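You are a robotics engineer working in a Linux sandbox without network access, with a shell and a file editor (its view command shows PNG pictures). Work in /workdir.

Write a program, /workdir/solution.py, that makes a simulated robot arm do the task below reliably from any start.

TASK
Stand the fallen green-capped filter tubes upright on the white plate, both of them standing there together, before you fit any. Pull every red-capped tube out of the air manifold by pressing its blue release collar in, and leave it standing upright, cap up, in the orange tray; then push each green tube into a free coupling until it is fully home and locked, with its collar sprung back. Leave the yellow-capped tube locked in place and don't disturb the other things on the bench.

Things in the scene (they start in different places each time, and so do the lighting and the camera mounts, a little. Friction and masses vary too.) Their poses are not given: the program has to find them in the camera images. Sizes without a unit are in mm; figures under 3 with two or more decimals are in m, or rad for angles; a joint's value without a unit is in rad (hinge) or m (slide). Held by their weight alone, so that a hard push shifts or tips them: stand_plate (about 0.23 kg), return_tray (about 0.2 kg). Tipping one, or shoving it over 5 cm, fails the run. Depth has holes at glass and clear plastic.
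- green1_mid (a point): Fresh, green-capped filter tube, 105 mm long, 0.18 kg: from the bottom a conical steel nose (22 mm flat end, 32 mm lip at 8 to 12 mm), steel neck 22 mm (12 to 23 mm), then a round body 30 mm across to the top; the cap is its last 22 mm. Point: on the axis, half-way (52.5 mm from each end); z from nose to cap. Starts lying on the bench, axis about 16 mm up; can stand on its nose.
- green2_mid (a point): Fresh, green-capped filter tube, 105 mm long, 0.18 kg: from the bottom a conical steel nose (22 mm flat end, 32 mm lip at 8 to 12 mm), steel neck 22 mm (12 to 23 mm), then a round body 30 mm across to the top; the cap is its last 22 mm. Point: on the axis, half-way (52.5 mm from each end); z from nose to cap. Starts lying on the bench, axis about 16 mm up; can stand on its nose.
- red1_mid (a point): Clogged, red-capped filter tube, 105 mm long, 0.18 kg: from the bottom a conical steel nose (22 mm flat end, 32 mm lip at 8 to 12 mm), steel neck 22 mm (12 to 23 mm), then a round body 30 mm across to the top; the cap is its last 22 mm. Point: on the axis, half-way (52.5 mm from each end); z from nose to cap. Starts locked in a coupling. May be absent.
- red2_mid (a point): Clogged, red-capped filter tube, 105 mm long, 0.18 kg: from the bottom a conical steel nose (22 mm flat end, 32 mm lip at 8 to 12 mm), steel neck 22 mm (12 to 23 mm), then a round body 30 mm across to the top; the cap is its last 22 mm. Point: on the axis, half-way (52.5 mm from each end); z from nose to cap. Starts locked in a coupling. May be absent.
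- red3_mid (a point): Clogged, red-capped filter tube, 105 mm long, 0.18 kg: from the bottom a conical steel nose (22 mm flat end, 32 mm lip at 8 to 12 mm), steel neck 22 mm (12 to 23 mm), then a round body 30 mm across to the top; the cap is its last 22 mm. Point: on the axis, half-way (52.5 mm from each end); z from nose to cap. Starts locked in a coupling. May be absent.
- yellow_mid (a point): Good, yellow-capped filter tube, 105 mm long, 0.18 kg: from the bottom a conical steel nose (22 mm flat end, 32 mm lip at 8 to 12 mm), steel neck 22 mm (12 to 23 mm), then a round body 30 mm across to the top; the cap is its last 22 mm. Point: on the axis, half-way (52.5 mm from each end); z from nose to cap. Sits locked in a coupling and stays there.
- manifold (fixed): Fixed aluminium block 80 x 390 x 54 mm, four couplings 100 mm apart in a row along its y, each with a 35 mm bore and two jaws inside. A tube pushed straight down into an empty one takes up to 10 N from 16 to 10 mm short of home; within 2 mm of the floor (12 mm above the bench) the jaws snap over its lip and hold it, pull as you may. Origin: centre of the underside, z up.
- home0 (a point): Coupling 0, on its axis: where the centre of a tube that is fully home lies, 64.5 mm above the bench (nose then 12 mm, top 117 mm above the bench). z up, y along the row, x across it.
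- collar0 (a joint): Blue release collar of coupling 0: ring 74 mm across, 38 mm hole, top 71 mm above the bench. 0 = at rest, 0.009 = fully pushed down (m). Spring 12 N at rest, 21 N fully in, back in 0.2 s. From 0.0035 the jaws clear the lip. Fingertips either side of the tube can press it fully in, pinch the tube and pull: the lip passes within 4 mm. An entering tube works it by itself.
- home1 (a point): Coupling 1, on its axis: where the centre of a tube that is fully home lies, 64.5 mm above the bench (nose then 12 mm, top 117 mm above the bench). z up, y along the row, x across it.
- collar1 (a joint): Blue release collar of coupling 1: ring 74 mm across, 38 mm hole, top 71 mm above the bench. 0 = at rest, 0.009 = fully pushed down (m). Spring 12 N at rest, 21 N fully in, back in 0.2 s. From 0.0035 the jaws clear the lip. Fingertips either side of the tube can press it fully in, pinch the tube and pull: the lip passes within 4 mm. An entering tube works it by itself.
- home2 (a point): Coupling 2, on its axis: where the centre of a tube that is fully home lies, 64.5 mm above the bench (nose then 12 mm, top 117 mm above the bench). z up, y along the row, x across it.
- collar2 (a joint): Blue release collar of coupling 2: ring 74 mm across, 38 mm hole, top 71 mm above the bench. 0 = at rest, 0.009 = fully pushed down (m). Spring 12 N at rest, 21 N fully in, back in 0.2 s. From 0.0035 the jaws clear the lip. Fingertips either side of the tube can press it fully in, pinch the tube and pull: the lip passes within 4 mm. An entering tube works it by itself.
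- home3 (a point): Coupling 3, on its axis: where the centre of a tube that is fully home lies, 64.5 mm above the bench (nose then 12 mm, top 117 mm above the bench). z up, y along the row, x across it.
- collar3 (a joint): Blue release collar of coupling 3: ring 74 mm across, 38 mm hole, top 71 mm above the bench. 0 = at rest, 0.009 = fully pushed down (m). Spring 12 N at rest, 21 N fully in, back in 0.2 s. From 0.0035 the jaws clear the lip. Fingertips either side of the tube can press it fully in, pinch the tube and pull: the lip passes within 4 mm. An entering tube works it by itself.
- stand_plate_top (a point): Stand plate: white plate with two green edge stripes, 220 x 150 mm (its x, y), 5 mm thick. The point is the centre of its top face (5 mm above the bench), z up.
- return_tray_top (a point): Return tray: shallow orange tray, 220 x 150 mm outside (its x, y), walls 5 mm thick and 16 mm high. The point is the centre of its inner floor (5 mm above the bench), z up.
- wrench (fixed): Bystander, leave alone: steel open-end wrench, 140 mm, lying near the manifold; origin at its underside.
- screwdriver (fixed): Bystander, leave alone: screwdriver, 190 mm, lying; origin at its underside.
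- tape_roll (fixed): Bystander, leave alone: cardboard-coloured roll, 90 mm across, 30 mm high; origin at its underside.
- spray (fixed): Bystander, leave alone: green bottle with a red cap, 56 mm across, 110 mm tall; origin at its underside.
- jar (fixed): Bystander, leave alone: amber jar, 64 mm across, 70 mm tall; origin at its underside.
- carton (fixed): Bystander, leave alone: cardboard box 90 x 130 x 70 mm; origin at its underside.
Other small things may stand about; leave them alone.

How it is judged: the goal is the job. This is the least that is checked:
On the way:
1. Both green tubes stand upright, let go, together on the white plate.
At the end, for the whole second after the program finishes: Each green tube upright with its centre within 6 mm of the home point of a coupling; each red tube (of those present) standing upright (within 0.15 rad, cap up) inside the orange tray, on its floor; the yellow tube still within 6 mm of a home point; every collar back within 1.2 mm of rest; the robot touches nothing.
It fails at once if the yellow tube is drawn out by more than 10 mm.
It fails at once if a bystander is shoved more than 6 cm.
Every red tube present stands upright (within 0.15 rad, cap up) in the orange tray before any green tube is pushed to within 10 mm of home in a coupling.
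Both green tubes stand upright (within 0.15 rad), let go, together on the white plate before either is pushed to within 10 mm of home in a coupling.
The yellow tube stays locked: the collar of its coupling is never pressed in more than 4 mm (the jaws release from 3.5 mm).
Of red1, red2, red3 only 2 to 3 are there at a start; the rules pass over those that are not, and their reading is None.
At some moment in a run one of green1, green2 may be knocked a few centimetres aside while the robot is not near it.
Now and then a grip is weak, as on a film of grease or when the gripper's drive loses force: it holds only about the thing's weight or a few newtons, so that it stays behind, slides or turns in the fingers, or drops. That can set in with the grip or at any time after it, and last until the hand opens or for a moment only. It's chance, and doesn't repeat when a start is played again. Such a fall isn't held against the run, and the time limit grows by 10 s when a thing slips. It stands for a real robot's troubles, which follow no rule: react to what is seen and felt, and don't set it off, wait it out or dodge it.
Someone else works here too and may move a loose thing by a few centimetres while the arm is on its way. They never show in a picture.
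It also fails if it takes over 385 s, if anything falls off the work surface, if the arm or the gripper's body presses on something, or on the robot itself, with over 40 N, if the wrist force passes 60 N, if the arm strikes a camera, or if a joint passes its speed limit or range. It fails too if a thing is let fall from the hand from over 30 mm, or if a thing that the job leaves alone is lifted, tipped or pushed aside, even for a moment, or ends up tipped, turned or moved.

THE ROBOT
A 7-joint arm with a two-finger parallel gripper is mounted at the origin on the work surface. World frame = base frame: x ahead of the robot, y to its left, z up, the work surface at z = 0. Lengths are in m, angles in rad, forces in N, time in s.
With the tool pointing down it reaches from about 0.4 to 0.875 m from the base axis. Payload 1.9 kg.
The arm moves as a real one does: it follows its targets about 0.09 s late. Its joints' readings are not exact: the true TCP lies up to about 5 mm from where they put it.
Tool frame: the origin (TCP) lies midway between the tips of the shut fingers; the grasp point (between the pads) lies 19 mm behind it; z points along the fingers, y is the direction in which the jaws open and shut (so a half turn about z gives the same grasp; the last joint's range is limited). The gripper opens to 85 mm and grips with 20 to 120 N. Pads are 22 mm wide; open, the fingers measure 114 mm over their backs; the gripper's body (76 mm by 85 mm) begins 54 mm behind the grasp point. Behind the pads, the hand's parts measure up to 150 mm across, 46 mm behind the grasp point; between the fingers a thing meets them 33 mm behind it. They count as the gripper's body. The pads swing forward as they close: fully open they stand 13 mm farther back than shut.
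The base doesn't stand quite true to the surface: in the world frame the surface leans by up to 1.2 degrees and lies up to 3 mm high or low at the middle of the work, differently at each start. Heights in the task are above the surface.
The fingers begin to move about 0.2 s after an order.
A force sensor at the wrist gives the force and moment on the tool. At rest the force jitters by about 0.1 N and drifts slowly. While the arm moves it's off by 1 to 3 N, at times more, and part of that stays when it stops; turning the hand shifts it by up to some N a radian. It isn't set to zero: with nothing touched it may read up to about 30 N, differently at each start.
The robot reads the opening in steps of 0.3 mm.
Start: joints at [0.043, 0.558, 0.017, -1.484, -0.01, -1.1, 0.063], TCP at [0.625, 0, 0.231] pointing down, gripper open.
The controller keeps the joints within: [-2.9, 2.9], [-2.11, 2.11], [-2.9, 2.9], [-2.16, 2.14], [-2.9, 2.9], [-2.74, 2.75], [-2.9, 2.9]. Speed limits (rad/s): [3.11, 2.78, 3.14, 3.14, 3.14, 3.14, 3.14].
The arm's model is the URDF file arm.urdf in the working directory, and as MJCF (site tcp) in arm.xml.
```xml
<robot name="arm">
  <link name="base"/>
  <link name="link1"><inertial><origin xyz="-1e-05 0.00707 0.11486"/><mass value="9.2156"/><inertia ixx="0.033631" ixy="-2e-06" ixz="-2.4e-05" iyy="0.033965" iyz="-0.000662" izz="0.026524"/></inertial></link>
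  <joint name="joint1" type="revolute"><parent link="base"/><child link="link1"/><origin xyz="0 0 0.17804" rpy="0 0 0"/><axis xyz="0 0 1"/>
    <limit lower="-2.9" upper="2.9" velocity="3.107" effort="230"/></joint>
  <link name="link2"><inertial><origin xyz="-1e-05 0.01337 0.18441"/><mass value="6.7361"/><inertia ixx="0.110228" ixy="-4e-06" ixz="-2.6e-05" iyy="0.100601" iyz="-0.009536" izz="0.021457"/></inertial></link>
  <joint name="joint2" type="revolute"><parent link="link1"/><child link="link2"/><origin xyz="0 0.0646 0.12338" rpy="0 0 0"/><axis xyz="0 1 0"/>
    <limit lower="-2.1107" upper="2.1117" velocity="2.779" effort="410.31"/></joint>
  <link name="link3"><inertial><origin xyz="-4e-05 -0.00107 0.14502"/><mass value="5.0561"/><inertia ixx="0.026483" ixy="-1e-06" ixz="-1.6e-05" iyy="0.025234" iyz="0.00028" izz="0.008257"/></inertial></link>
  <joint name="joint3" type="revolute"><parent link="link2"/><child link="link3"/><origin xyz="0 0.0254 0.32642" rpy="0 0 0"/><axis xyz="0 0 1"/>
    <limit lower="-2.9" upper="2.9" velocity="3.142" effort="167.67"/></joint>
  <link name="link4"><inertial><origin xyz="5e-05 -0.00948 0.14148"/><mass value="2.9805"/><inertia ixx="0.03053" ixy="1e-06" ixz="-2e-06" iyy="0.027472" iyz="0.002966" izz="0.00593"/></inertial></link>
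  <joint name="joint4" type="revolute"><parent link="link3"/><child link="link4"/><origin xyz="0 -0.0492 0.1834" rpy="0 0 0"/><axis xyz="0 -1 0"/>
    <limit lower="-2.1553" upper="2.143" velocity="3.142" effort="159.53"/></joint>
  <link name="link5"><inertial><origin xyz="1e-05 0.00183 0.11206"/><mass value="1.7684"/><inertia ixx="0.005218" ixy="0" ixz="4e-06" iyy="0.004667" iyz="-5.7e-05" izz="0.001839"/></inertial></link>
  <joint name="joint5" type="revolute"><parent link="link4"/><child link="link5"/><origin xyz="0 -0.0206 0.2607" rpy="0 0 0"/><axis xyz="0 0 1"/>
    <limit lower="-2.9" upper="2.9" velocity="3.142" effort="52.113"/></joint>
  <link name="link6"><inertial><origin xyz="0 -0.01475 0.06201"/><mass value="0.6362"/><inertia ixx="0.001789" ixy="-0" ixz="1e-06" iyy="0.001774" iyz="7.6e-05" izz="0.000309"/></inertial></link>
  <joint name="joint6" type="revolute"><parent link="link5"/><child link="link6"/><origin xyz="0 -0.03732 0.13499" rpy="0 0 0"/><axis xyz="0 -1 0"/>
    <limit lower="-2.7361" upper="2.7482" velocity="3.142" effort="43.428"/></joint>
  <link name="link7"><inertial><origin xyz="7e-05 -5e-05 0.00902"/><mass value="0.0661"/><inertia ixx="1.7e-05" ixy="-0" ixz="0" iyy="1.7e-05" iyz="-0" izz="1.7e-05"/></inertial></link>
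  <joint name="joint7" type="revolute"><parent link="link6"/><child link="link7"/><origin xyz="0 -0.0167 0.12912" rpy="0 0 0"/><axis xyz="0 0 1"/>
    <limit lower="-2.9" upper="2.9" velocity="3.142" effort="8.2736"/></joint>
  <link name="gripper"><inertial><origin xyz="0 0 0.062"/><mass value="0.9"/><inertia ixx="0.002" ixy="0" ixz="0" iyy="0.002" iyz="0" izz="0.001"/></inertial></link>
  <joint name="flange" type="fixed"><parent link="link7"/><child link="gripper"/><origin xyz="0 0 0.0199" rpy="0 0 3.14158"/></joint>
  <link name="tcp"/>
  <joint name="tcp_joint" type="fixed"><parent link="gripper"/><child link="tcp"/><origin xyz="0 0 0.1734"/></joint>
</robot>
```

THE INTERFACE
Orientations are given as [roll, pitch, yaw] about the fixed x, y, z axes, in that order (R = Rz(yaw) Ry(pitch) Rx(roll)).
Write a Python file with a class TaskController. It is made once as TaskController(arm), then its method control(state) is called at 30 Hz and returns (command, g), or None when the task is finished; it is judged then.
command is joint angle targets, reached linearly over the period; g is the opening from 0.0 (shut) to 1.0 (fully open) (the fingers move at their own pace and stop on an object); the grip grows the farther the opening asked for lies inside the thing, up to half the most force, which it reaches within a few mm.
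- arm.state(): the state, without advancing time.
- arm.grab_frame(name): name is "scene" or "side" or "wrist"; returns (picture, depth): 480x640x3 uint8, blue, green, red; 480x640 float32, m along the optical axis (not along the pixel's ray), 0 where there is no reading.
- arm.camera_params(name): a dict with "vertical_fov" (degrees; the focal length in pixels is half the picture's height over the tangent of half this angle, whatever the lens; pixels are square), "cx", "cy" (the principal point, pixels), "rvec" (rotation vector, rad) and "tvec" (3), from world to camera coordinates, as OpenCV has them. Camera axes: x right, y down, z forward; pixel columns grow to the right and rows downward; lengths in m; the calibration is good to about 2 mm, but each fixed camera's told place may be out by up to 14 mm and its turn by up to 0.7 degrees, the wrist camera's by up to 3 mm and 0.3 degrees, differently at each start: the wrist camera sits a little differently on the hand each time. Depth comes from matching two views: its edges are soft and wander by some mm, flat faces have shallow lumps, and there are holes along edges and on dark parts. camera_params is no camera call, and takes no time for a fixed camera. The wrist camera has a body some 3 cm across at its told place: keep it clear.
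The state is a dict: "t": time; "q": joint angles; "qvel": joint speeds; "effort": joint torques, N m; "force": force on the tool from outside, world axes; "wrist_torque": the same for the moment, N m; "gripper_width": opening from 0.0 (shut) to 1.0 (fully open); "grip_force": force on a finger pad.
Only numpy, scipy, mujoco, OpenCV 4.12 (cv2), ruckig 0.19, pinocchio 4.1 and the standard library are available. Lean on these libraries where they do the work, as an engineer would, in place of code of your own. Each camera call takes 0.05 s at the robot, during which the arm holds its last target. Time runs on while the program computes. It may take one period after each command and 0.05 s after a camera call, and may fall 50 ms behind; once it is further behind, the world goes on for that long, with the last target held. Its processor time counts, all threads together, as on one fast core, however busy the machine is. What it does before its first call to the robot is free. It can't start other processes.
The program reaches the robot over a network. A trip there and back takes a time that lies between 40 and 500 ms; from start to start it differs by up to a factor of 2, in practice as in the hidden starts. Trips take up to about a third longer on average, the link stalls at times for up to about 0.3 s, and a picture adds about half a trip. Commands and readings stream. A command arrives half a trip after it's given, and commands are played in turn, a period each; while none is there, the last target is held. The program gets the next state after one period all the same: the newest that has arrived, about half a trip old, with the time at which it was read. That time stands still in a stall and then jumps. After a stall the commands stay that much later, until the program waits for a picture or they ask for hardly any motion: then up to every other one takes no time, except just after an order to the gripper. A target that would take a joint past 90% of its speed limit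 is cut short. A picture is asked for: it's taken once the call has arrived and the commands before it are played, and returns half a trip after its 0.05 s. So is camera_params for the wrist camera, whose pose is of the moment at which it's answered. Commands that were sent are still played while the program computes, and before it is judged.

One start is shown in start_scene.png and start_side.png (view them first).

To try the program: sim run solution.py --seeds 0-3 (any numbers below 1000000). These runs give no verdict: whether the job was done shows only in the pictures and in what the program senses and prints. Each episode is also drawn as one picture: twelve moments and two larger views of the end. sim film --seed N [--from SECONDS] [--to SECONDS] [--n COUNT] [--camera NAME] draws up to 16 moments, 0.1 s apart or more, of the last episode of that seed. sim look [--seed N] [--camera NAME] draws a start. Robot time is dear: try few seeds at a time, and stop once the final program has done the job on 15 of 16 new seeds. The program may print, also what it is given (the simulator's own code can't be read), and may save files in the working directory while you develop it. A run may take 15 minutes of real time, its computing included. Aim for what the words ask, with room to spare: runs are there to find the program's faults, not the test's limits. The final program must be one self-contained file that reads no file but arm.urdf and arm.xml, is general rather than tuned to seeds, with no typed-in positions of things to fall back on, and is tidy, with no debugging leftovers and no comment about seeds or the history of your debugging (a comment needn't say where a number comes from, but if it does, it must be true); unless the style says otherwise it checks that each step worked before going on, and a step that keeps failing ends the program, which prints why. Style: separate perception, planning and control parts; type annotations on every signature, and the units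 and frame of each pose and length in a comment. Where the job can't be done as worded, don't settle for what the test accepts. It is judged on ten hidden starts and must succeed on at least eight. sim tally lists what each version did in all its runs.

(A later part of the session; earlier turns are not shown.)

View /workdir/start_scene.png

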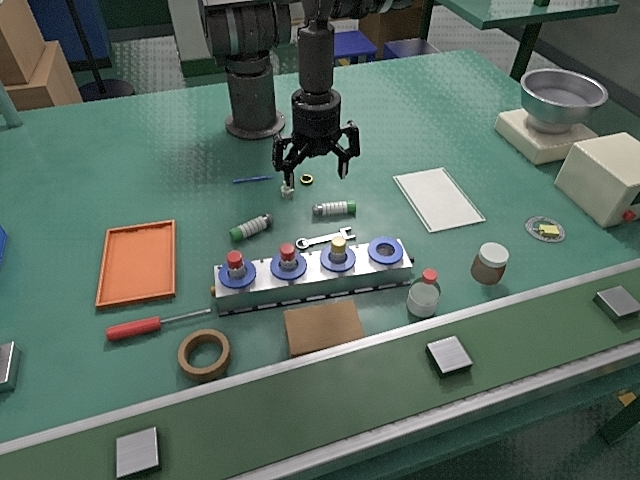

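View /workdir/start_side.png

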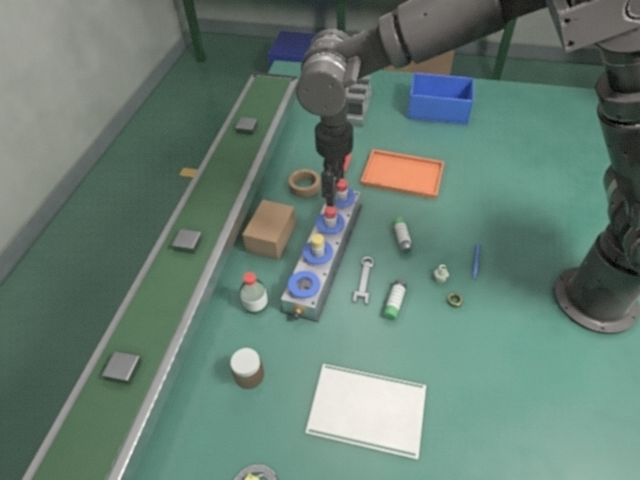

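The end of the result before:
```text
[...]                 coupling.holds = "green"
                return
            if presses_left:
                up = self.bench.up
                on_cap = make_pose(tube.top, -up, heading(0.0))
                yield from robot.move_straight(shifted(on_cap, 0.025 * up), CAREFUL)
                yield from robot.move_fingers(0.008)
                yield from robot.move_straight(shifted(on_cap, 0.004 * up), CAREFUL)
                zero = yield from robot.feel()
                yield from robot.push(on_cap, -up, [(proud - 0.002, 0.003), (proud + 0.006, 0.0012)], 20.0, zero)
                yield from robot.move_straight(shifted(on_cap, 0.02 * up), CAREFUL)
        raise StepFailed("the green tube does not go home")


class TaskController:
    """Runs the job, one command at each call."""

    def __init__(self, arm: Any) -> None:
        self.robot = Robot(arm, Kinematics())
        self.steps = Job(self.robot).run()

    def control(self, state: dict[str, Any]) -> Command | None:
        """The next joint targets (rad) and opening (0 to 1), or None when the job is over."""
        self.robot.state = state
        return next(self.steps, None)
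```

View /workdir/pics/film_29_24.png

```bash
cd /workdir && awk 'length>120' solution.py | wc -l; python3 - <<'E'
import ast,re
s=open('solution.py').read();t=ast.parse(s)
names=set()
for n in ast.walk(t):
    if isinstance(n,(ast.FunctionDef,ast.ClassDef)):
        names.add(n.name)
        if isinstance(n,ast.FunctionDef):
            if n.returns is None: print('no ret',n.name)
            for a in n.args.args:
                if a.annotation is None and a.arg!='self': print('no ann',n.name,a.arg)
            if not ast.get_docstring(n): print('no doc',n.name,n.lineno)
    if isinstance(n,ast.Name): names.add(n.id)
    if isinstance(n,ast.Attribute) and isinstance(n.ctx,ast.Store): names.add(n.attr)
    if isinstance(n,ast.alias): names.add((n.asname or n.name))
for n in sorted(names):
    if len(re.findall(r'\b'+re.escape(n)+r'\b',s))<2: print('unused',n)
E
grep -n -i "seed\|debug\|todo" solution.py; python3 -c "
from dev.tools import *
peaks('data/r227161563_19470')" | tail -20
```

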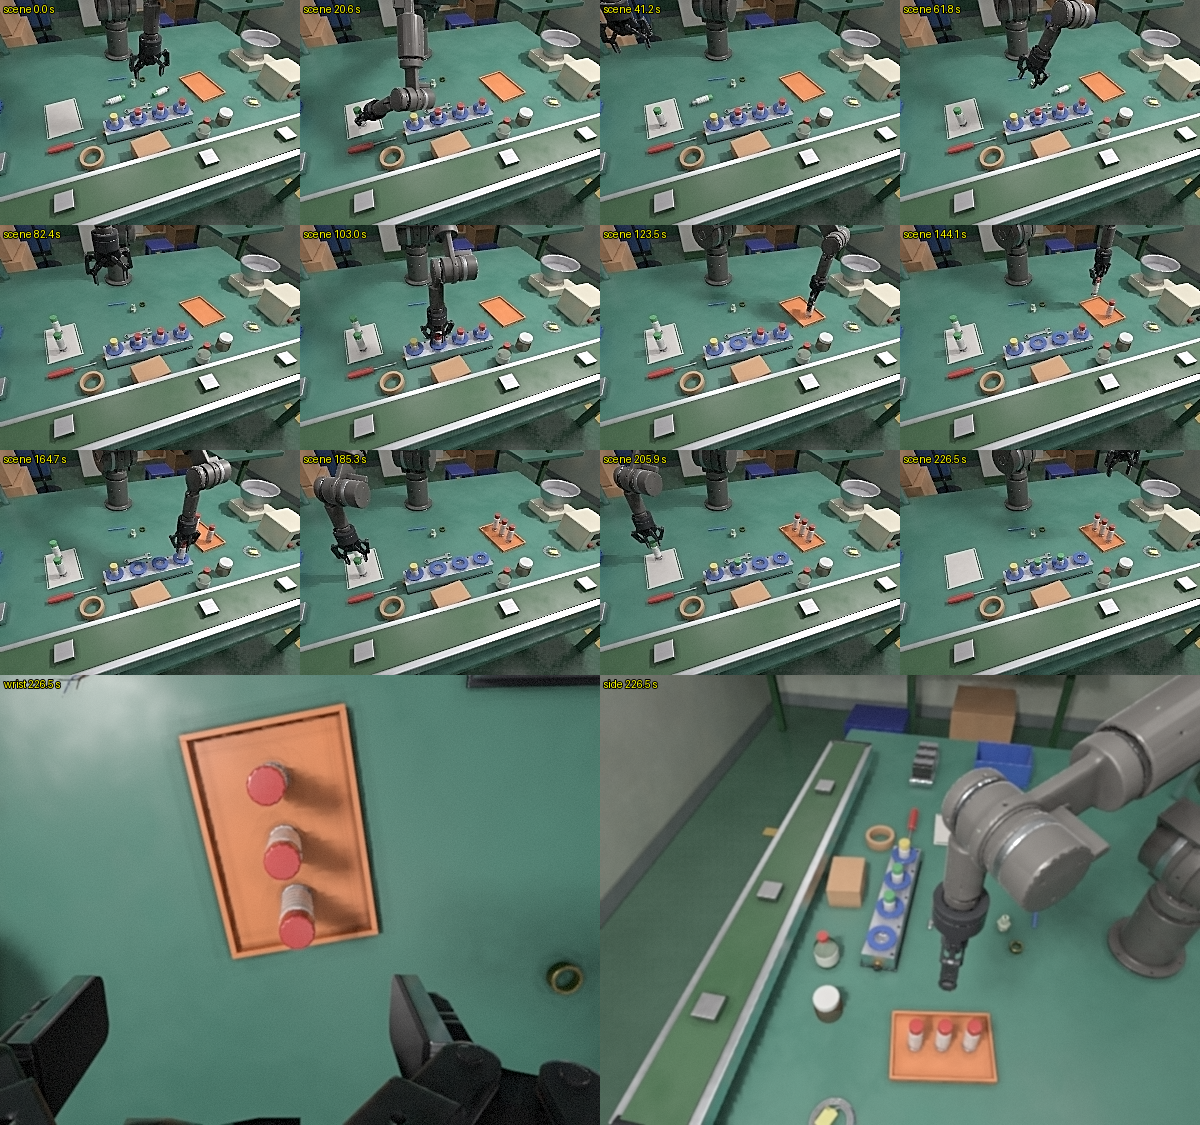

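```text
0
no doc __init__ 604
no doc __init__ 675
no doc __init__ 979
no doc __init__ 1136
no doc __init__ 1607
unused TaskController
unused annotations
unused control
unused max_acceleration
unused max_jerk
unused max_velocity
unused print
unused staticmethod
unused target_position
  93.6-  94.3  19.4 [ -0.2   0.6 -19.4] let_go/move_fingers/wait
 103.2- 104.4  20.6 [-3.1  5.1 19.7] press_collar/_push/push
 104.5- 105.0  23.3 [-2.3  2.1 23.1] pull_out/move_fingers/wait
 105.1- 111.9  23.1 [-2.3  1.9 22.9] pull_out/_push/push
 122.1- 122.8  15.0 [-2.9 -1.1 14.7] let_go/move_fingers/wait
 130.7- 132.0  19.9 [-3.7 -0.6 19.6] press_collar/_push/push
 132.0- 132.6  21.7 [-2.  -0.9 21.6] pull_out/move_fingers/wait
 132.6- 139.5  21.4 [-1.9 -0.6 21.3] pull_out/_push/push
 148.7- 149.4  20.6 [-1.5 -2.  20.4] let_go/move_fingers/wait
 157.1- 158.8  21.3 [-8.1  2.6 19.5] press_collar/_push/push
 158.8- 159.4  23.3 [-4.6  1.3 22.8] pull_out/move_fingers/wait
 159.5- 166.4  22.7 [-4.4  1.1 22.2] pull_out/_push/push
 175.3- 176.1  17.2 [-4.4  2.  16.5] let_go/move_fingers/wait
 185.6- 186.3  17.6 [-2.2  6.  16.4] pick_up/move_fingers/wait
 192.4- 196.2  15.0 [ 0.1  1.4 14.9] lower/_push/push
 196.2- 196.9  44.3 [-2.3  4.5 44. ] let_go/move_fingers/wait
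 205.1- 205.8  18.7 [-1.7  6.8 17.3] pick_up/move_fingers/wait
 205.9- 207.0  14.5 [-0.6  4.5 13.8] pick_up/move_straight/follow
 212.4- 220.0  14.7 [-2.4 -0.1 14.5] lower/_push/push
 220.0- 220.8  25.8 [-3.7 -0.3 25.5] let_go/move_fingers/wait
```

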